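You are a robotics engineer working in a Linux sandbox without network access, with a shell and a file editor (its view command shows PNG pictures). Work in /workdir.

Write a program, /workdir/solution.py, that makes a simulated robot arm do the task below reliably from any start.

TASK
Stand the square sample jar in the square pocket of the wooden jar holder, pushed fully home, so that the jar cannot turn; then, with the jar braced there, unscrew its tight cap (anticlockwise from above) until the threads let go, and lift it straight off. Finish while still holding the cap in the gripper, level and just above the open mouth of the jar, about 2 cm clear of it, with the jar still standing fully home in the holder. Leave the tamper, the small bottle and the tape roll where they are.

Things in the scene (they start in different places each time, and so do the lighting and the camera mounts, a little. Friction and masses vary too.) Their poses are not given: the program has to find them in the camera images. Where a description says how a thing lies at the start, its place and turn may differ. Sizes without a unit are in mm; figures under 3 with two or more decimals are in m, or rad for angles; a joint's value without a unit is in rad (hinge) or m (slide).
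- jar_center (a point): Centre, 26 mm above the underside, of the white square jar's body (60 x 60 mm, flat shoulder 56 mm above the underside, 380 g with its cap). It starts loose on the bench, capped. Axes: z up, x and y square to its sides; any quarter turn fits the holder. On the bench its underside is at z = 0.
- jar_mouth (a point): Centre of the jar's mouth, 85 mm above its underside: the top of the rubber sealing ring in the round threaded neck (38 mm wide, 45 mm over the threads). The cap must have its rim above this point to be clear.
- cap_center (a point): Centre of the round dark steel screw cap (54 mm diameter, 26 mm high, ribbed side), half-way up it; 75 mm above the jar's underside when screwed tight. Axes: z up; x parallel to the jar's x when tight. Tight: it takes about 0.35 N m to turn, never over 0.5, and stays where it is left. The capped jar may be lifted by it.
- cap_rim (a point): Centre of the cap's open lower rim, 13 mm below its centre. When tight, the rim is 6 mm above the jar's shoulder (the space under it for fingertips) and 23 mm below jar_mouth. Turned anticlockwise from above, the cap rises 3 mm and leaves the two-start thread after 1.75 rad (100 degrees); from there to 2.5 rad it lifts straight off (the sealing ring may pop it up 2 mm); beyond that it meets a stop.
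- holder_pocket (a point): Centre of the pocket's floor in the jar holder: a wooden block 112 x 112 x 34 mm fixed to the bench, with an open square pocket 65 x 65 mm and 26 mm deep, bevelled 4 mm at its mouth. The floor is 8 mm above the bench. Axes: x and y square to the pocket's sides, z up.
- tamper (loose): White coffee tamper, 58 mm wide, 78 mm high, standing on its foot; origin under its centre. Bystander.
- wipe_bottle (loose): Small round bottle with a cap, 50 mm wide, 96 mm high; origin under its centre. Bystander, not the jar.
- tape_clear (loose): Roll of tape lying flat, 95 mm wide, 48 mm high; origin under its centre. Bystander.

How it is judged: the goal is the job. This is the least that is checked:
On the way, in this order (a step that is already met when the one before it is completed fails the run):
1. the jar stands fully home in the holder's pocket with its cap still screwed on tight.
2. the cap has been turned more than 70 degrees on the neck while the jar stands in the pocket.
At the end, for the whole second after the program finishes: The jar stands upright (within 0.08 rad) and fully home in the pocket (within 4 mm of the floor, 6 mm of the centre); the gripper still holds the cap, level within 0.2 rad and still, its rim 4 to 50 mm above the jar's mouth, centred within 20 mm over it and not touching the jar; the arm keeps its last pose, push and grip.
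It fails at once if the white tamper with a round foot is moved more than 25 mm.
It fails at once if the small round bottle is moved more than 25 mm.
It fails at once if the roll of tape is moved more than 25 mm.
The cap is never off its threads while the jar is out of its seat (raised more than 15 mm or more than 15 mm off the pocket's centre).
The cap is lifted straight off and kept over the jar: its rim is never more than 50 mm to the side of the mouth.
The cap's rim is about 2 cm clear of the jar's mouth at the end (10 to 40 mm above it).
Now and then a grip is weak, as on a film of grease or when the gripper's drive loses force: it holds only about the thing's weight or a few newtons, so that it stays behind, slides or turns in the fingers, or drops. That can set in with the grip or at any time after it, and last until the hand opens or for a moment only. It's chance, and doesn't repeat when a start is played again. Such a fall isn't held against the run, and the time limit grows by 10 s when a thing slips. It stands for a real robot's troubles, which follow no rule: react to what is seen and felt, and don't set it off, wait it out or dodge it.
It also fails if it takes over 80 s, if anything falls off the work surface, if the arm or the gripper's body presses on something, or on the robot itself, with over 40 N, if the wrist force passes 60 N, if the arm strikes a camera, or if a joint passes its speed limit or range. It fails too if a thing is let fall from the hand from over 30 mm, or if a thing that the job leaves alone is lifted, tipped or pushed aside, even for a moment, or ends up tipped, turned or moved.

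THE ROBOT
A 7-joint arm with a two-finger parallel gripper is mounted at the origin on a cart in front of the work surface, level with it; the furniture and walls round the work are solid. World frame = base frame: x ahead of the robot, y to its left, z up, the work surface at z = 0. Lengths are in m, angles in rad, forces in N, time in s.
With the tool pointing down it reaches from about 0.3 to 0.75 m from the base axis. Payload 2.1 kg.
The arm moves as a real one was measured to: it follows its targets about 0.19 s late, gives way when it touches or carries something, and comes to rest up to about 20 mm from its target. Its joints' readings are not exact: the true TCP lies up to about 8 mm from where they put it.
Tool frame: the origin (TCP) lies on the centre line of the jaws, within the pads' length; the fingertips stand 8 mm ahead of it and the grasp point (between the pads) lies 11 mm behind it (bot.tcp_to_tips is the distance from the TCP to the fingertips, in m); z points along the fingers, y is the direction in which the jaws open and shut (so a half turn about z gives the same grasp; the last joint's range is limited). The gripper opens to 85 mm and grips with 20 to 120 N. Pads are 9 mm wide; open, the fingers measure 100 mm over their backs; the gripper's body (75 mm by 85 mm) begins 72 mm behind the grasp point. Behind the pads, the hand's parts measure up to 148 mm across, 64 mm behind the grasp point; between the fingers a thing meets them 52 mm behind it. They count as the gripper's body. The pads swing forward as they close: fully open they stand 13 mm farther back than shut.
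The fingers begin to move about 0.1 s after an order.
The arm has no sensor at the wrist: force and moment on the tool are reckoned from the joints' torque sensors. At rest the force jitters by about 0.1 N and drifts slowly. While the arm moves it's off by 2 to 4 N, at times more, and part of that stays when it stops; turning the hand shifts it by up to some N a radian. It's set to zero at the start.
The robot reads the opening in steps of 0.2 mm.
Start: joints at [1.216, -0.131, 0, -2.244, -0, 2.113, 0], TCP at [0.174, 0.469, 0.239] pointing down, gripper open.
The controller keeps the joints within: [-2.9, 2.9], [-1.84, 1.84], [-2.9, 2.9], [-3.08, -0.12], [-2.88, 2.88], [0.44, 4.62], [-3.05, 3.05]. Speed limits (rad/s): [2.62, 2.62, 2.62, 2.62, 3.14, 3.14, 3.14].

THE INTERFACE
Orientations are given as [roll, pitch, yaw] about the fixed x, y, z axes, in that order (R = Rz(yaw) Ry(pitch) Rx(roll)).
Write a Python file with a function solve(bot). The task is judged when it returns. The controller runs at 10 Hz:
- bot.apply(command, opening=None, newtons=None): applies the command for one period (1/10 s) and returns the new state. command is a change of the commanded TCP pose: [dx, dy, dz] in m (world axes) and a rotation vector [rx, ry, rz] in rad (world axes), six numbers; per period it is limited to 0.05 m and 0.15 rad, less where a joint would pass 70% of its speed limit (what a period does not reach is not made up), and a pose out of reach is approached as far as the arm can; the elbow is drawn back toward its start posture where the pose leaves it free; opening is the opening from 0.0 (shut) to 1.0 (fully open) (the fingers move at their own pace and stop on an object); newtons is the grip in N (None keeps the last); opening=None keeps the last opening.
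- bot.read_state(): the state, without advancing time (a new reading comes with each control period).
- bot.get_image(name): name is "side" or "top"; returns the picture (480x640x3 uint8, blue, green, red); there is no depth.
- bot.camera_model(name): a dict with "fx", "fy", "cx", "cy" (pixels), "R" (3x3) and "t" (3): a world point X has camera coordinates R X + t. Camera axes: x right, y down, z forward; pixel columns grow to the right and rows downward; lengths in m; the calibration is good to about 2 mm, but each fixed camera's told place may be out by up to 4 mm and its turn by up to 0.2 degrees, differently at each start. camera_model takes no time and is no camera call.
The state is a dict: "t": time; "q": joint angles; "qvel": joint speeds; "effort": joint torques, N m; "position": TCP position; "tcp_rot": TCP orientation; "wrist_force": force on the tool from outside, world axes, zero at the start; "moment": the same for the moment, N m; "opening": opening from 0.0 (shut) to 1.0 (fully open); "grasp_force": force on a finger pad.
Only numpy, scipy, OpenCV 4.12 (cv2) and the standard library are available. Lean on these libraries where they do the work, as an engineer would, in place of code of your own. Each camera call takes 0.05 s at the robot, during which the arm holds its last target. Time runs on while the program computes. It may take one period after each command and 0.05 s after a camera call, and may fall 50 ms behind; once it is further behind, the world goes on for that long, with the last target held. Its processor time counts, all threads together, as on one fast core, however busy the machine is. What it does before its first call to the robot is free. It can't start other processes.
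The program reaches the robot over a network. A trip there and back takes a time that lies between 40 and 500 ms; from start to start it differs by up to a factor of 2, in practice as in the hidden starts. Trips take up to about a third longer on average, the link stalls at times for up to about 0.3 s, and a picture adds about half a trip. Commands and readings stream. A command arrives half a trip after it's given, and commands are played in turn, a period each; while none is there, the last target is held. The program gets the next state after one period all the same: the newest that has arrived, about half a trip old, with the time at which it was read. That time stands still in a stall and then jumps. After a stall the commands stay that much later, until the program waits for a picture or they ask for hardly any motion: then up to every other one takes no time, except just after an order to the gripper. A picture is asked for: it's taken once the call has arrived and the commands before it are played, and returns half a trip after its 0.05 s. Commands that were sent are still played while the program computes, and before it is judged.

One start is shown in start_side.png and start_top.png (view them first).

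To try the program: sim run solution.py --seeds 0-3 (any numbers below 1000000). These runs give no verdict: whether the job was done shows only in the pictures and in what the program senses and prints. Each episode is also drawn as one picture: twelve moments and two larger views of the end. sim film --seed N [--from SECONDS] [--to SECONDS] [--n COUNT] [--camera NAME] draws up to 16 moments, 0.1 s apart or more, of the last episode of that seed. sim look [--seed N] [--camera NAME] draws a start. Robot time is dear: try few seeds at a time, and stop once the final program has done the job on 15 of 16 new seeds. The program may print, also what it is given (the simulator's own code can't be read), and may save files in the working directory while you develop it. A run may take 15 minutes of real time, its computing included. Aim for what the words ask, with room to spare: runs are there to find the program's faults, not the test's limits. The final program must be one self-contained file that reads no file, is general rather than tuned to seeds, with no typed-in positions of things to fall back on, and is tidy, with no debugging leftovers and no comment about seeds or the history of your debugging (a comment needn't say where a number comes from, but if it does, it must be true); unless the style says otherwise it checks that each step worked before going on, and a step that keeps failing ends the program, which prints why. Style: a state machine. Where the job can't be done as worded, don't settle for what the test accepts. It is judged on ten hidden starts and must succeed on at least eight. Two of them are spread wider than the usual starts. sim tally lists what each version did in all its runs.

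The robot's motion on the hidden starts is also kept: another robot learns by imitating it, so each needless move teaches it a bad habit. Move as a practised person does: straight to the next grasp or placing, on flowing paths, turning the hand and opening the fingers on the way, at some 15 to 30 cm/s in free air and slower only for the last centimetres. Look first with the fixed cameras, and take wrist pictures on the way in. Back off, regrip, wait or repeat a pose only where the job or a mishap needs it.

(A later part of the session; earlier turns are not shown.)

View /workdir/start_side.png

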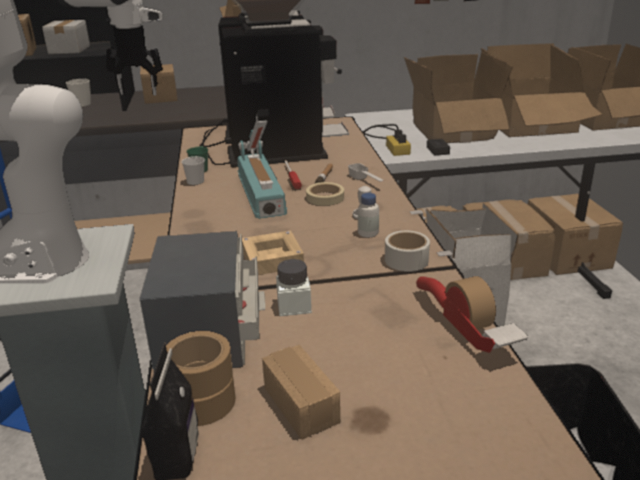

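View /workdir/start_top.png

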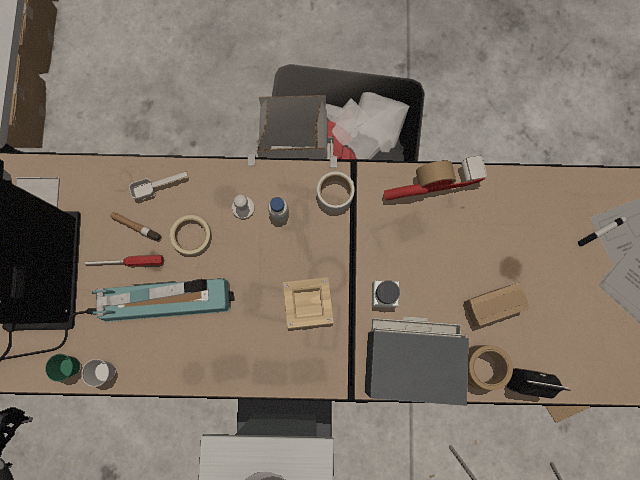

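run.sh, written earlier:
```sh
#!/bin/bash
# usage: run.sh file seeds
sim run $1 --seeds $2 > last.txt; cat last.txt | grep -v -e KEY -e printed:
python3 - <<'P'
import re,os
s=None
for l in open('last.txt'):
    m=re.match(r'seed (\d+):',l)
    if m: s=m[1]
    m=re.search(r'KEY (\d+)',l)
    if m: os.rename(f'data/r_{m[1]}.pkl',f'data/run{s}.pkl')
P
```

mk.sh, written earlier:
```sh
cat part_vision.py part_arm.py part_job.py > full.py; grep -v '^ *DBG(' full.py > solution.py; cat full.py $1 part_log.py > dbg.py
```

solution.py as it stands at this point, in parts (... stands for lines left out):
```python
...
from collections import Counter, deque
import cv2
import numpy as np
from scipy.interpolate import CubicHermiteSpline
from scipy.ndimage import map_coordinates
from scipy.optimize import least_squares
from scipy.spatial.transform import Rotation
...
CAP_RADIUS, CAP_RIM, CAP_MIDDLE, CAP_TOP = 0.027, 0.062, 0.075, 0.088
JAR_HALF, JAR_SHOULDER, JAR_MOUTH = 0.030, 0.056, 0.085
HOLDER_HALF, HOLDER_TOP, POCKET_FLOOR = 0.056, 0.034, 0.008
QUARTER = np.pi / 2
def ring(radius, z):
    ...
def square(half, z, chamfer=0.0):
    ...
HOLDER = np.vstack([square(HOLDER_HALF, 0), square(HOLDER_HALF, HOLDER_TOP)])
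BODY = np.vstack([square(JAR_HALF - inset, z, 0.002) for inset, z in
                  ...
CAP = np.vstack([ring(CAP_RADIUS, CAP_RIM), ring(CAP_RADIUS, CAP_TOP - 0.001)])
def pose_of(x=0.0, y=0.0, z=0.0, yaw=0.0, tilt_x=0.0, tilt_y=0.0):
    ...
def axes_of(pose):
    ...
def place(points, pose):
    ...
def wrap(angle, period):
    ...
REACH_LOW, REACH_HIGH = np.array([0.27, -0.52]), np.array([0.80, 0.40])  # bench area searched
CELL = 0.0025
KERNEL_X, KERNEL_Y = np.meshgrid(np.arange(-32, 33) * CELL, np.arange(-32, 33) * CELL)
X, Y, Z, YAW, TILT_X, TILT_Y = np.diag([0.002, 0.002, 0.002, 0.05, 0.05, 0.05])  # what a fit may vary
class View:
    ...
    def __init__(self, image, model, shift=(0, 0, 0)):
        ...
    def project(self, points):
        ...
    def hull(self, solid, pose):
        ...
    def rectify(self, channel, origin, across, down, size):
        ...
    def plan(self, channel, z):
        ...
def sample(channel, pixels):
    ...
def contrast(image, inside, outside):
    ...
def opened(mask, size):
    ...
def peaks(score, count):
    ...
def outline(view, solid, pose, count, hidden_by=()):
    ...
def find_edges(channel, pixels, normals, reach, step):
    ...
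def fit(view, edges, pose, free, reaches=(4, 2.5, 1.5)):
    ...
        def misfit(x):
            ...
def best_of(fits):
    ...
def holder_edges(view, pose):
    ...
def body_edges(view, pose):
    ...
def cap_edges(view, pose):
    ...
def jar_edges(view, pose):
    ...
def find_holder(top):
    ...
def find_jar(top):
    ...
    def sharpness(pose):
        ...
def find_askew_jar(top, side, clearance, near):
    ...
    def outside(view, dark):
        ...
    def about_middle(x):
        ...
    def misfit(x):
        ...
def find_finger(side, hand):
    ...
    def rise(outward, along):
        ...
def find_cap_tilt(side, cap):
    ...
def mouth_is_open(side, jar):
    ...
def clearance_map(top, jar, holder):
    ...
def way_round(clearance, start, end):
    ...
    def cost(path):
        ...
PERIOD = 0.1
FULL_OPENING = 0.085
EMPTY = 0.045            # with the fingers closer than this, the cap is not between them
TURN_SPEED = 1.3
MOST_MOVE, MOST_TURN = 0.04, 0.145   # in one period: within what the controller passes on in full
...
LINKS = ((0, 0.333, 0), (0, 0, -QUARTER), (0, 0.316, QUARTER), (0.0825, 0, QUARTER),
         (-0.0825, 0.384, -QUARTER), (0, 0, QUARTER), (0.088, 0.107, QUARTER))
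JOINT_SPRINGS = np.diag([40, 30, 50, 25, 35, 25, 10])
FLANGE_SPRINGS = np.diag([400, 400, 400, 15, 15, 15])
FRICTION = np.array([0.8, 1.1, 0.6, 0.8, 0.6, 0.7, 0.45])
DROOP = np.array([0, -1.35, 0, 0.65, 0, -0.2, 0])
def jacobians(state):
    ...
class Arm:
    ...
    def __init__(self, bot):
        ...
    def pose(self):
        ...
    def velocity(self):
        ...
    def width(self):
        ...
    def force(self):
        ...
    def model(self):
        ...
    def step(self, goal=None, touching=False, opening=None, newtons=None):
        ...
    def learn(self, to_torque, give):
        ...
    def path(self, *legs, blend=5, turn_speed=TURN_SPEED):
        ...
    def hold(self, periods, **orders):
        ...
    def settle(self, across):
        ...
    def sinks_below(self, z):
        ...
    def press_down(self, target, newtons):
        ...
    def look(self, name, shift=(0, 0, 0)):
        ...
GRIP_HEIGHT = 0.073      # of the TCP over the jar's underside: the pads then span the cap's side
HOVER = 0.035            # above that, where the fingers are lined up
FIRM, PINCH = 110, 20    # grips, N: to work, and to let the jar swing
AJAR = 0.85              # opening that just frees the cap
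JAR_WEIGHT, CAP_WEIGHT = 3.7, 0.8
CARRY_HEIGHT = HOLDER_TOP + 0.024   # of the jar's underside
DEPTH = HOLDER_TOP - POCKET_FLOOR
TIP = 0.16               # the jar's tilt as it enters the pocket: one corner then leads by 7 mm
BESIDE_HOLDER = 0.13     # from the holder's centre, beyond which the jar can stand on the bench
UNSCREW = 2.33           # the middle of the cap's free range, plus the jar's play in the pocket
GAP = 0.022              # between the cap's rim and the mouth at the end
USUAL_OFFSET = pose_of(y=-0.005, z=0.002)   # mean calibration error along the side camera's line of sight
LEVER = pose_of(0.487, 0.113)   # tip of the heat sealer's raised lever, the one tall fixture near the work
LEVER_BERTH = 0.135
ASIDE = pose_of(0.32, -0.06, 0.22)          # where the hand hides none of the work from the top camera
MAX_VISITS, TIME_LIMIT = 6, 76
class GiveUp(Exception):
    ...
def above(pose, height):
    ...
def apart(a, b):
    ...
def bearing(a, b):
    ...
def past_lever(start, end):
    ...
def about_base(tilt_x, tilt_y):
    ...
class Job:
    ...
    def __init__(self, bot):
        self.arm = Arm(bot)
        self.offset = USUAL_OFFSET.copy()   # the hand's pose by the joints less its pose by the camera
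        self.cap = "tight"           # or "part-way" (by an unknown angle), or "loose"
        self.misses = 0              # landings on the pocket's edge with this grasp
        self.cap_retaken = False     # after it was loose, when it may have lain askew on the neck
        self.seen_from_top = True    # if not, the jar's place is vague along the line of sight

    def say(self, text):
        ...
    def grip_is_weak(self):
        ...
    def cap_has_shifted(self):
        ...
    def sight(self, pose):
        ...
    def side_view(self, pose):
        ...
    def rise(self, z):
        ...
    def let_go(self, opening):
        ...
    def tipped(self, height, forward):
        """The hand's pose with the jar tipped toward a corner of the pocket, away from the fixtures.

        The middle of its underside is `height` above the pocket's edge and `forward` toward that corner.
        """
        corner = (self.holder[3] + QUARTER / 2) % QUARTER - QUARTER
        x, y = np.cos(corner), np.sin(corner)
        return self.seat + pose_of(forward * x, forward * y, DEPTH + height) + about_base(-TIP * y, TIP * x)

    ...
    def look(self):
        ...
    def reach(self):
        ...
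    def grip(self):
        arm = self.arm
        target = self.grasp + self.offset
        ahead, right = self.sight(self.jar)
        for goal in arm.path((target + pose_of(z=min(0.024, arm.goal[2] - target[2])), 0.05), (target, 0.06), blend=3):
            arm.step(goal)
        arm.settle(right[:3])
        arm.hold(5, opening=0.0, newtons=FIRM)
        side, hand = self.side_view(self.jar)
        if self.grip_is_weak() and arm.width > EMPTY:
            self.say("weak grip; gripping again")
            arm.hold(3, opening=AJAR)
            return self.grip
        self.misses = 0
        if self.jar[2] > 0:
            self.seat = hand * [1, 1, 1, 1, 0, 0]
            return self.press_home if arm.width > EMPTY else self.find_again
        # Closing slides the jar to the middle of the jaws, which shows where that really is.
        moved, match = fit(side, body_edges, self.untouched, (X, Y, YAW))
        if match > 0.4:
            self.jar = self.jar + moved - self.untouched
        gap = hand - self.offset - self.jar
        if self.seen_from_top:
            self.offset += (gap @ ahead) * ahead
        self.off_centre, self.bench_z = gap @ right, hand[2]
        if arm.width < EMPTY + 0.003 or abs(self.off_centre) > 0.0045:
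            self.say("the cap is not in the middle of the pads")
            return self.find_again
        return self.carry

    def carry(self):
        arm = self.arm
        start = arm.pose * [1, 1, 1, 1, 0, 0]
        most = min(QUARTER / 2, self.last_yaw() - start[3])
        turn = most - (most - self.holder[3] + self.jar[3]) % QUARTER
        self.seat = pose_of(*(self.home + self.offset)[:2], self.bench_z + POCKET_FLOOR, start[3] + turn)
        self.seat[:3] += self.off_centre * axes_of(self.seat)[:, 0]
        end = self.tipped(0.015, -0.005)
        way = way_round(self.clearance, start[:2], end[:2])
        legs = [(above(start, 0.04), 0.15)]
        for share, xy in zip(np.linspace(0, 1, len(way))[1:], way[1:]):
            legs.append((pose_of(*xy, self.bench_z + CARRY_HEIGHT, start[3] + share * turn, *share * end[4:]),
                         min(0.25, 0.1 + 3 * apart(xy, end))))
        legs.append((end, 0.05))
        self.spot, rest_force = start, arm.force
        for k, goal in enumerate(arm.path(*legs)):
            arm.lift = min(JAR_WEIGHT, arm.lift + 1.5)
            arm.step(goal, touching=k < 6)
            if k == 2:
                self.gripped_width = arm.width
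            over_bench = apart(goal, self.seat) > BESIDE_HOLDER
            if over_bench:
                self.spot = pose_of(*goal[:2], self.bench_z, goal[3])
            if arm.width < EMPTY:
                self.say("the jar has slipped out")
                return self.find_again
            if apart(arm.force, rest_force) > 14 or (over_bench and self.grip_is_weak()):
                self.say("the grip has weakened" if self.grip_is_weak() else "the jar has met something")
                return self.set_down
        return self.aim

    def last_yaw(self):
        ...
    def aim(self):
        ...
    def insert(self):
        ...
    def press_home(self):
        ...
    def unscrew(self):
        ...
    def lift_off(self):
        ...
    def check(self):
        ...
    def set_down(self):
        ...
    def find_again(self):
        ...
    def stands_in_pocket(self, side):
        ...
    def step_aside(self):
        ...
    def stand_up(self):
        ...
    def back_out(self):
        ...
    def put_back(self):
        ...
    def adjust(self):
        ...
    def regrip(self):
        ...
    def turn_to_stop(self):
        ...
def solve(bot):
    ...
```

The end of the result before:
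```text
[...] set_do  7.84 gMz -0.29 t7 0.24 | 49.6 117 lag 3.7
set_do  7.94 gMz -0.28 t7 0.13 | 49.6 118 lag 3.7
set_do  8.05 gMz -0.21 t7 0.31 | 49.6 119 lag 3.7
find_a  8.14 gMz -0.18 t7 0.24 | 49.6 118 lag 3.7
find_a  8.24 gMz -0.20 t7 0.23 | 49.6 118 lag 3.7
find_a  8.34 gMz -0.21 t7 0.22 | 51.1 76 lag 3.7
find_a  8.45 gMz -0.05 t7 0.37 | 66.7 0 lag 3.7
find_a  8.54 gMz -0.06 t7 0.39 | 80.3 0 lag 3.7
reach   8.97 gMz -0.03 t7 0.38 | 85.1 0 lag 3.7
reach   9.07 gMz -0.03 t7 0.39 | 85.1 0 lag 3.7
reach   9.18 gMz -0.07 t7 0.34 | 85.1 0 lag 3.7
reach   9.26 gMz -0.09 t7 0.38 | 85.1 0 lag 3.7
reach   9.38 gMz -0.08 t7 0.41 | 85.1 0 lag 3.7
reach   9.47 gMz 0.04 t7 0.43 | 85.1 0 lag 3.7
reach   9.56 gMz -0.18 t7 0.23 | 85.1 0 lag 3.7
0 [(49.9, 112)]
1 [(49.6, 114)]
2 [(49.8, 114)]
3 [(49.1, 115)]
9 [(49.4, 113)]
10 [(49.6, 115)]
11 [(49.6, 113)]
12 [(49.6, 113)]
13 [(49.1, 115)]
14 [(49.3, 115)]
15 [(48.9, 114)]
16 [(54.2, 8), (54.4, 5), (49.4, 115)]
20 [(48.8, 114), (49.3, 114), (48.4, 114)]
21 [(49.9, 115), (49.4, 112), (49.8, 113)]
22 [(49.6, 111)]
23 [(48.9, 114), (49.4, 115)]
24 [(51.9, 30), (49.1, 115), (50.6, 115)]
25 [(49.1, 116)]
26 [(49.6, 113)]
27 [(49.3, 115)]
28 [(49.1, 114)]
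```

```bash
cd /workdir && python3 - <<'P'
s=open('part_job.py').read()
s=s.replace('''        corner = (self.holder[3] + QUARTER / 2) % QUARTER - QUARTER
''','''        corner = (self.holder[3] + QUARTER / 2) % QUARTER
        if apart(self.holder, LEVER) < 0.2:
            corner -= QUARTER
''')
s=s.replace('''toward a corner of the pocket, away from the fixtures.''','''toward an outer corner of the pocket, not toward a near lever.''')
s=s.replace('''            if k == 2:
                self.gripped_width = arm.width
''','')
s=s.replace('''        self.misses = 0
        if self.jar[2] > 0:''','''        self.misses, self.gripped_width = 0, arm.width
        if self.jar[2] > 0:''')
open('part_job.py','w').write(s)
P
sh mk.sh; sed -n '/-- the job$/,$p' solution.py; awk 'length>118{print FILENAME": "FNR": "length}' solution.py; python3 -m pyflakes solution.py 2>&1 | head
```

```text
# ---------------------------------------------------------------- the job

GRIP_HEIGHT = 0.073      # of the TCP over the jar's underside: the pads then span the cap's side
HOVER = 0.035            # above that, where the fingers are lined up
FIRM, PINCH = 110, 20    # grips, N: to work, and to let the jar swing
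AJAR = 0.85              # opening that just frees the cap
JAR_WEIGHT, CAP_WEIGHT = 3.7, 0.8
CARRY_HEIGHT = HOLDER_TOP + 0.024   # of the jar's underside
DEPTH = HOLDER_TOP - POCKET_FLOOR
TIP = 0.16               # the jar's tilt as it enters the pocket: one corner then leads by 7 mm
BESIDE_HOLDER = 0.13     # from the holder's centre, beyond which the jar can stand on the bench
UNSCREW = 2.33           # the middle of the cap's free range, plus the jar's play in the pocket
GAP = 0.022              # between the cap's rim and the mouth at the end
USUAL_OFFSET = pose_of(y=-0.005, z=0.002)   # mean calibration error along the side camera's line of sight
LEVER = pose_of(0.487, 0.113)   # tip of the heat sealer's raised lever, the one tall fixture near the work
LEVER_BERTH = 0.135
ASIDE = pose_of(0.32, -0.06, 0.22)          # where the hand hides none of the work from the top camera
MAX_VISITS, TIME_LIMIT = 6, 76


class GiveUp(Exception):
    pass


def above(pose, height):
    return pose + pose_of(z=height)


def apart(a, b):
    return np.linalg.norm(a[:2] - b[:2])


def bearing(a, b):
    return np.arctan2(b[1] - a[1], b[0] - a[0])


def past_lever(start, end):
    """The pose, if one is needed, by way of which a straight move gives the lever its berth."""
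    share = (LEVER - start)[:2] @ (end - start)[:2] / apart(start, end) ** 2
    nearest = start + share * (end - start)
    if not 0.1 < share < 0.9 or apart(nearest, LEVER) > LEVER_BERTH:
        return []
    side = bearing(start, end) - QUARTER
    return [pose_of(*LEVER[:2] + LEVER_BERTH * np.array([np.cos(side), np.sin(side)]), *nearest[2:])]


def about_base(tilt_x, tilt_y):
    """The change of the hand's pose that tilts the held jar about the middle of its underside."""
    tilt = pose_of(tilt_x=tilt_x, tilt_y=tilt_y)
    return tilt + pose_of(*GRIP_HEIGHT * (axes_of(tilt)[:, 2] - [0, 0, 1]))


class Job:
    """The state machine: each state is a method that returns the next one, or None at the end.

    look > reach > grip > carry > aim > insert > press_home > unscrew > lift_off > check, and after a mishap:
    set_down, find_again, step_aside, stand_up, back_out, put_back, adjust, regrip, turn_to_stop.

    The things' poses are as the top camera tells them; the hand's are as the joints do.
    """

    def __init__(self, bot):
        self.arm = Arm(bot)
        self.offset = USUAL_OFFSET.copy()   # the hand's pose by the joints less its pose by the camera
        self.cap = "tight"           # or "part-way" (by an unknown angle), or "loose"
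        self.misses = 0              # landings on the pocket's edge with this grasp
        self.cap_retaken = False     # after it was loose, when it may have lain askew on the neck
        self.seen_from_top = True    # if not, the jar's place is vague along the line of sight

    def say(self, text):
        print(f"{self.arm.state['t']:5.1f} s  {text}")

    def grip_is_weak(self):
        return self.arm.state["grasp_force"] < FIRM / 2

    def cap_has_shifted(self):
        return abs(self.arm.width - self.gripped_width) > 0.0006

    def sight(self, pose):
        """The side camera's line of sight to a place, and the way to its right; both level."""
        x, y = (pose[:2] - self.eye[:2]) / apart(pose, self.eye)
        return pose_of(x, y), pose_of(y, -x)

    def side_view(self, pose):
        """A side picture, brought into line with the top camera near a place, and the hand's pose."""
        return self.arm.look("side", min(self.shifts, key=lambda s: apart(s[0], pose))[1])

    def rise(self, z):
        """The first leg of a path that has to start upward to a height."""
        goal = self.arm.goal
        return above(goal, max(z - goal[2], 0)), 0.15

    def let_go(self, opening):
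        self.arm.goal[:3], self.arm.lift = self.arm.pose[:3], 0.0
        self.arm.hold(3, opening=opening)

    def tipped(self, height, forward):
        """The hand's pose with the jar tipped toward an outer corner of the pocket, not toward a near lever.

        The middle of its underside is `height` above the pocket's edge and `forward` toward that corner.
        """
        corner = (self.holder[3] + QUARTER / 2) % QUARTER
        if apart(self.holder, LEVER) < 0.2:
            corner -= QUARTER
        x, y = np.cos(corner), np.sin(corner)
        return self.seat + pose_of(forward * x, forward * y, DEPTH + height) + about_base(-TIP * y, TIP * x)

    # ---- the job as it should go

    def look(self):
        top, _ = self.arm.look("top")
        side, _ = self.arm.look("side")
        self.holder, holder_match = find_holder(top)
        self.jar, jar_match = find_jar(top)
        if min(holder_match, jar_match) < 0.5:
            self.say(f"no clear view of the {'holder' if holder_match < 0.5 else 'jar'}")
            return self.look
        self.eye = side.eye
        self.home = above(self.holder, POCKET_FLOOR)
        self.clearance = clearance_map(top, self.jar, self.holder)
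        seen, _ = fit(side, jar_edges, self.jar, (X, Z), (6, 4, 2.5))
        shift = fit(side, body_edges, seen, (X, Z), (2.5, 1.5))[0] - self.jar
        self.shifts = [(self.jar, shift[:3])]
        seen, match = fit(side, holder_edges, self.holder + shift, (X, Z))
        if match > 0.3:
            self.shifts.append((self.holder, (seen - self.holder)[:3]))
        return self.reach

    def reach(self):
        """Come in over the cap with the jaws along the line of sight, where they can be centred by eye."""
        arm = self.arm
        _, right = self.sight(self.jar)
        self.grasp = pose_of(*self.jar[:2], self.jar[2] + GRIP_HEIGHT, np.arctan2(right[1], right[0]))
        target = self.grasp + self.offset
        legs = [self.rise(target[2] + HOVER + 0.005)]
        if apart(arm.goal, target) > 0.12:
            back = pose_of(*(arm.goal - target)[:2]) * 0.06 / apart(arm.goal, target)
            near = above(target + back, 0.105)
            legs += [(pose, 0.28) for pose in (*past_lever(arm.goal, near), near)] + [(above(target, 0.07), 0.2)]
        else:
            legs += [(above(target, HOVER + 0.010), 0.15)]
        for goal in arm.path(*legs, (above(target, HOVER), 0.08), blend=6):
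            arm.step(goal, opening=1.0)
        side, hand = self.side_view(self.jar)
        error, strength = find_finger(side, hand - self.offset)
        if strength > 0.15:
            self.offset -= pose_of(*error)
        else:
            self.say("the finger does not show; going by the joints")
        self.untouched, _ = fit(side, body_edges, self.jar, (X, Y, YAW))
        return self.grip

    def grip(self):
        arm = self.arm
        target = self.grasp + self.offset
        ahead, right = self.sight(self.jar)
        for goal in arm.path((target + pose_of(z=min(0.024, arm.goal[2] - target[2])), 0.05), (target, 0.06), blend=3):
            arm.step(goal)
        arm.settle(right[:3])
        arm.hold(5, opening=0.0, newtons=FIRM)
        side, hand = self.side_view(self.jar)
        if self.grip_is_weak() and arm.width > EMPTY:
            self.say("weak grip; gripping again")
            arm.hold(3, opening=AJAR)
            return self.grip
        self.misses, self.gripped_width = 0, arm.width
        if self.jar[2] > 0:
            self.seat = hand * [1, 1, 1, 1, 0, 0]
            return self.press_home if arm.width > EMPTY else self.find_again
        # Closing slides the jar to the middle of the jaws, which shows where that really is.
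        moved, match = fit(side, body_edges, self.untouched, (X, Y, YAW))
        if match > 0.4:
            self.jar = self.jar + moved - self.untouched
        gap = hand - self.offset - self.jar
        if self.seen_from_top:
            self.offset += (gap @ ahead) * ahead
        self.off_centre, self.bench_z = gap @ right, hand[2]
        if arm.width < EMPTY + 0.003 or abs(self.off_centre) > 0.0045:
            self.say("the cap is not in the middle of the pads")
            return self.find_again
        return self.carry

    def carry(self):
        arm = self.arm
        start = arm.pose * [1, 1, 1, 1, 0, 0]
        most = min(QUARTER / 2, self.last_yaw() - start[3])
        turn = most - (most - self.holder[3] + self.jar[3]) % QUARTER
        self.seat = pose_of(*(self.home + self.offset)[:2], self.bench_z + POCKET_FLOOR, start[3] + turn)
        self.seat[:3] += self.off_centre * axes_of(self.seat)[:, 0]
        end = self.tipped(0.015, -0.005)
        way = way_round(self.clearance, start[:2], end[:2])
        legs = [(above(start, 0.04), 0.15)]
        for share, xy in zip(np.linspace(0, 1, len(way))[1:], way[1:]):
            legs.append((pose_of(*xy, self.bench_z + CARRY_HEIGHT, start[3] + share * turn, *share * end[4:]),
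                         min(0.25, 0.1 + 3 * apart(xy, end))))
        legs.append((end, 0.05))
        self.spot, rest_force = start, arm.force
        for k, goal in enumerate(arm.path(*legs)):
            arm.lift = min(JAR_WEIGHT, arm.lift + 1.5)
            arm.step(goal, touching=k < 6)
            over_bench = apart(goal, self.seat) > BESIDE_HOLDER
            if over_bench:
                self.spot = pose_of(*goal[:2], self.bench_z, goal[3])
            if arm.width < EMPTY:
                self.say("the jar has slipped out")
                return self.find_again
            if apart(arm.force, rest_force) > 14 or (over_bench and self.grip_is_weak()):
                self.say("the grip has weakened" if self.grip_is_weak() else "the jar has met something")
                return self.set_down
        return self.aim

    def last_yaw(self):
        """The greatest yaw over the pocket from which the wrist has room for the unscrewing."""
        if apart(self.holder, LEVER) < 0.115:
            return bearing(self.holder, LEVER) - 0.2 - UNSCREW
        return bearing(pose_of(), self.holder) + 2.8 - UNSCREW

    def aim(self):
        """Compare the hanging jar with the pocket, across the line of sight."""
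        side, hand = self.side_view(self.holder)
        if self.arm.width < EMPTY:
            self.say("the jar has slipped out")
            return self.find_again
        expected = self.home + hand - self.seat - about_base(*hand[4:]) * [1, 1, 1, 0, 0, 0]
        _, right = self.sight(self.holder)
        swing = pose_of(0, 0, 0, 0, *axes_of(hand)[:2, 1])
        jar, match = best_of(fit(side, jar_edges, above(expected, -slid), (0.002 * right, Z, YAW, 0.05 * swing))
                             for slid in (0, 0.012))
        error = jar - expected
        if match > 0.35:
            if abs(error @ swing) > 0.07 or abs(error[3]) > 0.25 or error[2] < -0.011:
                self.say("the jar hangs low or askew")
                return self.set_down
            trust = 1 if self.misses or self.cap_has_shifted() else 0.3   # its turn shows only roughly
            self.seat -= pose_of(*error[:2], 0, trust * error[3])
        return self.insert

    def insert(self):
        """Dip the low corner in short of the pocket's corner, then slide it there, so that the rest follows."""
        arm = self.arm
        for goal in arm.path((self.tipped(0.003, -0.005), 0.04), (self.tipped(-0.002, 0.006), 0.03),
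                             (self.tipped(-0.013, 0.003), 0.04), blend=3):
            arm.step(goal, touching=True)
        return self.press_home if arm.sinks_below(self.seat[2] + DEPTH - 0.006) else self.back_out

    def press_home(self):
        arm = self.arm
        short = arm.press_down(self.seat, 9)
        if arm.width < EMPTY:
            self.say("the jar has slipped out")
            return self.find_again
        if short > DEPTH - 0.009:
            return self.back_out
        self.seat[:2] = arm.pose[:2]
        if not -0.0065 < short < 0.004 or self.grip_is_weak():
            self.say("the cap has slid in the fingers")
            return self.regrip
        self.seat[2] = arm.pose[2]
        return self.unscrew if self.cap == "tight" else self.regrip

    def unscrew(self):
        """Turn, pressing a little: the thread lifts the hand, whereas slipping fingers sink."""
        arm = self.arm
        start = arm.pose * [1, 1, 1, 1, 0, 0]
        goals = deque(arm.path((start + pose_of(yaw=UNSCREW), 0.05), blend=4))
        highest, self.gripped_width = start[2], arm.width
        for _ in range(len(goals) + 10):
            arm.lift = min(-4, arm.lift + 1)
            arm.step(goals.popleft() if goals else None, touching=True)
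            highest = max(highest, arm.pose[2])
            if self.grip_is_weak() or self.cap_has_shifted() or arm.pose[2] < highest - 0.0025:
                self.say("the fingers slip on the cap")
                if arm.goal[3] - start[3] > 0.2:
                    self.cap = "part-way"
                return self.regrip
            if not goals and arm.pose[3] - start[3] > UNSCREW - 0.35:
                self.cap = "loose"
                return self.lift_off
        self.say("the cap will not turn further")
        self.cap = "part-way"
        return self.regrip

    def lift_off(self):
        arm = self.arm
        self.on_neck = pose_of(*arm.pose[:2], self.seat[2], arm.goal[3])
        arm.goal[2] = arm.pose[2]
        for goal in arm.path((above(self.on_neck, JAR_MOUTH - CAP_RIM + GAP), 0.07), blend=4):
            arm.lift = min(CAP_WEIGHT, arm.lift + 2.5)
            arm.step(goal, touching=arm.pose[2] < self.seat[2] + JAR_MOUTH - CAP_RIM)
            if arm.width < EMPTY or self.grip_is_weak():
                self.say("the grip on the cap has failed")
                return self.put_back
        arm.settle(np.zeros(3))
        return self.check

    def check(self):
        arm = self.arm
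        side, hand = self.side_view(self.holder)
        if arm.width < EMPTY or self.grip_is_weak():
            self.say("the grip on the cap has failed")
            return self.put_back
        raised = above(self.home, hand[2] - self.seat[2])
        is_open = mouth_is_open(side, self.home)
        if not is_open and fit(side, body_edges, raised, (X, Z, YAW))[1] > 0.45:
            self.say("the jar has come up with the cap")
            self.cap = "part-way"
            self.seat[3] = hand[3]
            return self.aim
        cap, match = best_of(fit(side, cap_edges, above(raised, -slid), (X, Z)) for slid in (0, 0.010, 0.020))
        gap = cap[2] + CAP_RIM - self.home[2] - JAR_MOUTH
        if match > 0.35 and gap < 0.012:
            self.say("the cap has slid down in the fingers")
            return self.put_back
        self.cap_error = pose_of(cap[0] - self.home[0], 0, gap - GAP)
        if self.cap_retaken:
            self.cap_error += find_cap_tilt(side, cap)
        if match > 0.5 and np.any(abs(self.cap_error) > pose_of(0.013, 1, 0.010, 1, 0.09, 0.09)):
            return self.adjust
        self.say("the cap is off, over the open mouth" if is_open else "the cap is lifted, but the mouth does not show")
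        return None

    # ---- mishaps with the jar

    def set_down(self):
        """Stand the jar on the last free spot of bench that it passed, to take it afresh."""
        arm = self.arm
        if apart(arm.goal, self.spot) > 0.005:
            over = above(self.spot, CARRY_HEIGHT + 0.010)
            for goal in arm.path(self.rise(over[2]), (over, 0.2)):
                arm.step(goal)
            arm.settle(np.zeros(3))
        arm.press_down(self.spot, 2)
        return self.find_again

    def find_again(self):
        """Open the hand and look from the side where the jar is likely to stand."""
        arm = self.arm
        if arm.width < EMPTY:
            for goal in arm.path(self.rise(self.offset[2] + 0.15)):
                arm.lift = 0.0
                arm.step(goal, touching=True, opening=1.0)
        else:
            self.let_go(1.0)
        arm.hold(2)
        under = pose_of(*(arm.pose - self.offset)[:2], 0, self.jar[3] + arm.pose[3] - self.grasp[3])
        side, _ = self.side_view(under)
        if self.stands_in_pocket(side):
            return self.reach
        guesses = [self.jar + share * (under - self.jar) for share in np.linspace(0, 1, 2 + int(apart(under, self.jar) / 0.02))]
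        jar, match = best_of(fit(side, jar_edges, guess * [1, 1, 0, 1, 0, 0], (X, Y, YAW), (7, 4, 2, 1.5)) for guess in guesses)
        if match > 0.6 and apart(jar, self.holder) > HOLDER_HALF + JAR_HALF:
            self.jar, self.seen_from_top = fit(side, body_edges, jar, (X, Y, YAW), (2, 1.5))[0], False
            return self.reach
        self.jar = under
        return self.step_aside

    def stands_in_pocket(self, side):
        jar, match = fit(side, cap_edges, self.home, (X, Z))
        if match > 0.6 and np.linalg.norm(jar - self.home) < 0.006:
            self.jar = pose_of(jar[0], *self.home[1:])
            return True
        return False

    def step_aside(self):
        """Clear the top camera's view and search with both cameras."""
        arm = self.arm
        for goal in arm.path(self.rise(0.18), (ASIDE + pose_of(yaw=arm.goal[3]), 0.28)):
            arm.step(goal)
        arm.hold(1)
        top, _ = arm.look("top")
        side, _ = self.side_view(self.jar)
        if self.stands_in_pocket(side):
            return self.reach
        jar, match = find_jar(top)
        if match > 0.6 and apart(jar, self.holder) > HOLDER_HALF + JAR_HALF:
            self.jar, self.seen_from_top = jar, True
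            return self.reach
        jar = find_askew_jar(top, side, self.clearance, self.jar[:2])
        if jar is None:
            raise GiveUp("the jar is nowhere to be seen")
        self.jar = jar
        return self.stand_up

    def stand_up(self):
        """Pinch a leaning or lying jar lightly by its cap, so that it swings upright when lifted."""
        arm = self.arm
        self.say("the jar leans or lies; standing it up")
        axis = axes_of(self.jar)[:, 2]
        yaw = wrap(np.arctan2(axis[1], axis[0]), np.pi)
        target = pose_of(*self.jar[:3] + CAP_MIDDLE * axis, yaw) + above(self.offset, GRIP_HEIGHT - CAP_MIDDLE)
        for goal in arm.path((pose_of(*target[:2], 0.18, yaw), 0.28), (above(target, 0.045), 0.15), (target, 0.06)):
            arm.step(goal, opening=AJAR)
            if arm.force[2] > 12:
                self.say("the fingers have met something")
                return self.step_aside
        arm.settle(axes_of(target)[:, 0])
        arm.hold(7, opening=0.0, newtons=PINCH)
        if arm.width < EMPTY:
            return self.find_again
        over_base = pose_of(*(self.jar + self.offset)[:2], self.bench_z + CARRY_HEIGHT + 0.010, yaw)
        arm.lift = JAR_WEIGHT
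        for goal in arm.path((over_base, 0.1)):
            arm.step(goal)
        beside = apart(over_base, self.home + self.offset) > BESIDE_HOLDER
        self.spot = pose_of(*(over_base if beside else self.spot)[:2], self.bench_z, yaw)
        self.jar, self.grasp = pose_of(*(self.spot - self.offset)[:2], 0, yaw), self.spot
        return self.set_down

    def back_out(self):
        """After landing on the pocket's edge: the height tells whether the low corner was too far on."""
        arm = self.arm
        if arm.width < EMPTY:
            self.say("the jar has slipped out")
            return self.find_again
        self.say("the jar has landed on the pocket's edge")
        self.misses += 1
        if self.misses > 2:
            return self.set_down
        too_far = arm.pose[2] > self.tipped(0.003, 0)[2]
        self.seat += self.tipped(0, -0.005 if too_far else 0.005) - self.tipped(0, 0)
        arm.goal, arm.lift = arm.pose, JAR_WEIGHT
        for goal in arm.path((self.tipped(0.015, -0.005), 0.05), blend=3):
            arm.step(goal, touching=True)
        return self.aim

    # ---- mishaps with the cap

    def put_back(self):
        """Lower the cap, if it is still held, onto the neck, to take it afresh."""
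        arm = self.arm
        if arm.width > EMPTY:
            arm.press_down(above(self.on_neck, 0.005), 2)
        self.cap_retaken = True
        return self.regrip

    def adjust(self):
        arm = self.arm
        self.say("the cap sits askew or off its place in the fingers; making up for it")
        for goal in arm.path((arm.goal - self.cap_error, 0.05), blend=3, turn_speed=0.5):
            arm.step(goal)
        arm.hold(2)
        return self.check

    def regrip(self):
        """Take the cap afresh with the jar in the pocket, winding the wrist back if it has yet to turn."""
        arm = self.arm
        self.let_go(1.0 if arm.width < EMPTY else AJAR)
        target = self.seat.copy()
        if self.cap == "loose":
            target[2] += 0.003
            target[3] = arm.goal[3]
        else:
            target[3] = min(arm.goal[3], self.last_yaw() - (0 if self.cap == "tight" else 0.6))
        for goal in arm.path((target, 0.08), blend=3):
            arm.step(goal)
        arm.settle(axes_of(target)[:, 0])
        arm.hold(5 + int(arm.lag), opening=0.0, newtons=FIRM)
        if arm.width < EMPTY:
            raise GiveUp("the cap is not on the jar")
        if self.grip_is_weak():
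            self.say("weak grip; gripping again")
            return self.regrip
        self.seat[3] = target[3]
        return {"tight": self.press_home, "part-way": self.turn_to_stop, "loose": self.lift_off}[self.cap]

    def turn_to_stop(self):
        """With the cap's angle unknown, turn until its stop is felt, then back into the free range."""
        arm = self.arm
        arm.lift = -2.0
        for goal in arm.path((arm.goal + pose_of(yaw=2.9), 0.05), turn_speed=0.7):
            arm.step(goal, touching=True)
            if self.grip_is_weak():
                self.say("the fingers slip on the cap")
                return self.regrip
            if arm.state["effort"][6] < -1.6:
                break
        for goal in arm.path((arm.goal - pose_of(yaw=0.55), 0.05), blend=3):
            arm.step(goal, touching=True)
        self.cap = "loose"
        return self.lift_off


def solve(bot):
    job = Job(bot)
    state, visits = job.look, Counter()
    try:
        while state:
            visits[state.__name__] += 1
            if visits[state.__name__] > MAX_VISITS:
                raise GiveUp(f"the step '{state.__name__}' keeps failing")
            if job.arm.state["t"] > TIME_LIMIT:
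                raise GiveUp(f"out of time before the step '{state.__name__}'")
            state = state()
    except GiveUp as reason:
        job.say(f"giving up: {reason}")
solution.py: 663: 119
solution.py: 825: 120
solution.py: 855: 128
solution.py: 856: 128
```

```bash
cd /workdir && python3 - <<'P'
s=open('part_job.py').read()
def rep(a,b,n=1):
    global s
    assert s.count(a)>=1,a
    s=s.replace(a,b)
a=s.index('GRIP_HEIGHT = 0.073'); b=s.index('class GiveUp')
s=s[:a]+'''GRIP_HEIGHT = 0.073      # of the TCP over the jar's underside: the pads then span the cap's side
HOVER = 0.035            # above that, where the fingers are lined up
FIRM, PINCH = 110, 20    # grips, N: to work, and to let the jar swing
AJAR = 0.85              # opening that just frees the cap
JAR_WEIGHT, CAP_WEIGHT = 3.7, 0.8
CARRY_HEIGHT = 0.058     # of the jar's underside
BESIDE_HOLDER = 0.13     # from the holder's centre, beyond which the jar can stand on the bench
DEPTH = HOLDER_TOP - POCKET_FLOOR
TIP = 0.16               # the jar's tilt as it enters the pocket: one corner then leads by 7 mm
# The stages of that entry, as (height, forward) for Job.tipped.
POISED, CORNER_IN, SLID_ON, ALL_IN = (0.015, -0.005), (0.003, -0.005), (-0.002, 0.006), (-0.013, 0.003)
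UNSCREW = 2.33           # about the middle of the cap's free range, plus the jar's play in the pocket
GAP = 0.022              # between the cap's rim and the mouth at the end
USUAL_OFFSET = pose_of(y=-0.005, z=0.002)   # mean calibration error along the side camera's line of sight
LEVER = pose_of(0.487, 0.113)               # tip of the heat sealer's raised lever, a tall fixture
LEVER_BERTH = 0.135
ASIDE = pose_of(0.32, -0.06, 0.22)          # where the hand is out of the top camera's way
MAX_VISITS, TIME_LIMIT = 6, 76


'''+s[b:]
rep('''def apart(a, b):''','''def upright(pose):
    return pose_of(*pose[:4])


def apart(a, b):''')
rep("hand * [1, 1, 1, 1, 0, 0]","upright(hand)")
rep("arm.pose * [1, 1, 1, 1, 0, 0]","upright(arm.pose)")
rep('''    look > reach > grip > carry > aim > insert > press_home > unscrew > lift_off > check, and after a mishap:
    set_down, find_again, step_aside, stand_up, back_out, put_back, adjust, regrip, turn_to_stop.
''','''    look > reach > grip > carry > aim > insert > press_home > unscrew > lift_off > check
    After a mishap with the jar: set_down, find_again, step_aside, stand_up, back_out.
    After one with the cap: put_back, adjust, regrip, turn_to_stop.
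''')
a=s.index('        self.offset = USUAL'); b=s.index('    def say')
s=s[:a]+'''        self.offset = USUAL_OFFSET.copy()   # the hand's pose by the joints less its pose by the camera
        self.jar = self.holder = None
        self.home = None             # the jar's pose in the pocket
        self.seat = None             # the hand's pose when it holds the jar there
        self.spot = None             # the hand's pose when it holds the jar on a free spot of bench
        self.cap = "tight"           # or "part-way" (by an unknown angle), or "loose"
        self.cap_retaken = False     # after it was loose, when it may have lain askew on the neck
        self.misses = 0              # landings on the pocket's edge with this grasp
        self.seen_from_top = True    # if not, the jar's place is vague along the line of sight

'''+s[b:]
rep('''        for goal in arm.path((target + pose_of(z=min(0.024, arm.goal[2] - target[2])), 0.05), (target, 0.06), blend=3):
''','''        lined_up = above(target, min(0.024, arm.goal[2] - target[2]))
        for goal in arm.path((lined_up, 0.05), (target, 0.06), blend=3):
''')
rep("self.off_centre, self.bench_z = gap @ right, hand[2]","self.off_centre, self.spot = gap @ right, upright(hand)")
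rep("        self.spot, rest_force = start, arm.force\n","        rest_force = arm.force\n")
rep("        start = upright(arm.pose)\n        most =","        start = self.spot\n        most =")
rep("self.bench_z + POCKET_FLOOR, start[3]","start[2] + POCKET_FLOOR, start[3]")
rep("*xy, self.bench_z + CARRY_HEIGHT,","*xy, start[2] + CARRY_HEIGHT,")
rep("*goal[:2], self.bench_z, goal[3]","*goal[:2], start[2], goal[3]")
rep("self.bench_z","self.spot[2]")
rep("self.tipped(0.015, -0.005)","self.tipped(*POISED)")
rep('''(self.tipped(0.003, -0.005), 0.04), (self.tipped(-0.002, 0.006), 0.03),
                             (self.tipped(-0.013, 0.003), 0.04), blend=3)''','''(self.tipped(*CORNER_IN), 0.04), (self.tipped(*SLID_ON), 0.03),
                             (self.tipped(*ALL_IN), 0.04), blend=3)''')
rep("self.tipped(0.003, 0)[2]","self.tipped(*CORNER_IN)[2]")
rep('''        self.say("the cap is off, over the open mouth" if is_open else "the cap is lifted, but the mouth does not show")''','''        self.say("the cap is off, over the open mouth" if is_open else "the cap is up; the mouth does not show")''')
rep('''        guesses = [self.jar + share * (under - self.jar) for share in np.linspace(0, 1, 2 + int(apart(under, self.jar) / 0.02))]
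        jar, match = best_of(fit(side, jar_edges, guess * [1, 1, 0, 1, 0, 0], (X, Y, YAW), (7, 4, 2, 1.5)) for guess in guesses)
''','''        guesses = np.linspace(self.jar, under, 2 + int(apart(under, self.jar) / 0.02)) * [1, 1, 0, 1, 0, 0]
        jar, match = best_of(fit(side, jar_edges, guess, (X, Y, YAW), (7, 4, 2, 1.5)) for guess in guesses)
''')
rep('''    def grip(self):
''','''    def grip(self):
        """Close on the cap, and see from the side how the jar sits in the jaws."""
''')
rep('''    def carry(self):
''','''    def carry(self):
        """Take the jar over the pocket, squaring and tipping it on the way."""
''')
rep('''    def press_home(self):
''','''    def press_home(self):
        """Right the jar on its way down, and press it onto the pocket's floor."""
''')
rep('''    def check(self):
''','''    def check(self):
        """See that the jar has stayed behind, and that the cap hangs where it should."""
''')
rep('''    def look(self):
''','''    def look(self):
        """Find jar and holder from the top, and how far the side camera disagrees at each."""
''')
rep('''"""The hand's pose with the jar tipped toward an outer corner of the pocket, not toward a near lever.''','''"""The hand's pose with the jar tipped toward an outer corner of the pocket, away from the lever if near.''')
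open('part_job.py','w').write(s)
P
sh mk.sh; awk 'length>116{print FILENAME": "FNR": "length}' solution.py; grep -n -i -e dbg -e seed solution.py; python3 - <<'P'
import ast,re
src=open('/workdir/solution.py').read(); t=ast.parse(src)
names=[n.id for n in ast.walk(t) if isinstance(n,ast.Name) and isinstance(n.ctx,ast.Load)]+[n.attr for n in ast.walk(t) if isinstance(n,ast.Attribute) and isinstance(n.ctx,ast.Load)]
for n in ast.walk(t):
    if isinstance(n,(ast.FunctionDef,ast.ClassDef)) and n.name not in names: print('unused',n.name)
    if isinstance(n,ast.Name) and isinstance(n.ctx,ast.Store) and n.id not in names and n.id!='_': print('unused',n.id)
    if isinstance(n,ast.Attribute) and isinstance(n.ctx,ast.Store) and n.attr not in names: print('unused',n.attr)
    if isinstance(n,ast.FunctionDef):
        st={m.id for m in ast.walk(n) if isinstance(m,ast.Name) and isinstance(m.ctx,ast.Store)}; ld={m.id for m in ast.walk(n) if isinstance(m,ast.Name) and isinstance(m.ctx,ast.Load)}
        if st-ld-{'_'}: print(n.name,st-ld)
P
./run.sh dbg.py 29-32
```

```text
unused solve
unused __init__
unused __init__
unused __init__
seed 29: ran (17.46 s, 0.12 s of it while the program computed)
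  peaks (forces smoothed over 0.04 s; joint_speed as a share of its limit): {'wrist_N': 8.2, 'joint_speed': 0.41}
           finger [-0.4  0.2  0.3] 0.45491603 [-0.1 -0.5  0.  -3.2  0.   0. ]
           grip [0.5 2.8 0.  0.4 0.  0. ] 0.8500 along -0.0038 across 0.0005 z 0.0731 w 0.0493 off [-0.2 -9.   1.7  0.   0.   0. ]
           aim [-2.9  0.3 -2.9  1.4 -0.3  1.6] 0.7170 hand [ 4.  -2.4 44.6  0.   7.4  5.1]
           seat [ 0.6  1.4 -2.1 -0.1 -0.4  0.1] [ 1119.8 -2485.7  8099.6]
           rise 0.0023 0.0024
           end [ 3.2 -3.3 46.4] 0.0212 0.6875 True
           cap error [-0.3  0.  -0.8  0.   0.   0. ]
     16.1 s  the cap is off, over the open mouth
seed 30: ran (16.47 s, 0.12 s of it while the program computed)
  peaks (forces smoothed over 0.04 s; joint_speed as a share of its limit): {'wrist_N': 7.86, 'joint_speed': 0.42}
           finger [-2.4  0.2 -0.3] 0.6421332 [-0.3  0.   0.   2.3  0.   0. ]
           grip [ 0.1 -0.6  0.   0.4  0.   0. ] 0.8833 along 0.0011 across -0.0005 z 0.0730 w 0.0499 off [ 2.6 -4.1  2.3  0.   0.   0. ]
           aim [-2.7  0.2 -2.   3.3  0.2  0.9] 0.7156 hand [ 3.4  8.1 45.1  0.3 -7.3  5.9]
           seat [ 0.2  0.4 -2.5  0.4  0.2  0.1] [ 845.2 1024.4 7152.8]
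           rise 0.0022 0.0024
           end [ 0.6 -4.  46.3] 0.0202 0.4792 True
           cap error [-2.   0.  -1.8  0.   0.   0. ]
     15.1 s  the cap is off, over the open mouth
seed 31: ran (16.37 s, 0.12 s of it while the program computed)
  peaks (forces smoothed over 0.04 s; joint_speed as a share of its limit): {'wrist_N': 8.61, 'joint_speed': 0.4}
           finger [ 4.5 -0.2  1.6] 0.6901343 [-0.7 -0.2  0.   2.3  0.   0. ]
           grip [0.3 2.  0.  0.5 0.  0. ] 0.9000 along -0.0021 across -0.0003 z 0.0728 w 0.0494 off [-5.  -6.9  0.4  0.   0.   0. ]
           aim [ 0.7 -0.1 -0.5 -1.7  0.1  0.2] 0.7593 hand [ 3.9  8.5 41.9  0.1 -6.5  7. ]
           seat [ 2.6 -1.9 -1.4  0.1  0.1 -0.1] [ 2515.5 -2077.6  4522.9]
           rise 0.0019 0.0020
           end [-1.1 -3.1 44.5] 0.0223 0.4375 True
           cap error [1.1 0.  0.3 0.  0.  0. ]
     15.0 s  the cap is off, over the open mouth
seed 32: ran (17.12 s, 0.12 s of it while the program computed)
  peaks (forces smoothed over 0.04 s; joint_speed as a share of its limit): {'wrist_N': 10.07, 'joint_speed': 0.54}
           finger [0.9 1.4 2.7] 0.41988766 [ 0.7 -0.9  0.   0.5  0.   0. ]
           grip [ 0.7  4.7  0.  -0.4  0.   0. ] 0.7333 along -0.0066 across 0.0003 z 0.0730 w 0.0494 off [ -1.6 -13.   -0.7   0.    0.    0. ]
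           aim [-2.6  0.3 -3.   2.9  1.5  0.9] 0.7037 hand [ 4.4  7.6 41.5  0.1 -5.6  7.8]
           seat [ 0.8  0.4 -0.8 -0.1  0.1  0.1] [-1551.1  2445.3  9458.4]
           rise 0.0019 0.0026
           end [ 0.2 -7.1 44.9] 0.0177 0.7083 True
           cap error [ 1.   0.  -4.3  0.   0.   0. ]
     15.7 s  the cap is off, over the open mouth
seed 29 drawn, picture: /workdir/pics/film_64_29.png
seed 30 drawn, picture: /workdir/pics/film_64_30.png
seed 31 drawn, picture: /workdir/pics/film_64_31.png
seed 32 drawn, picture: /workdir/pics/film_64_32.png
4 run
```

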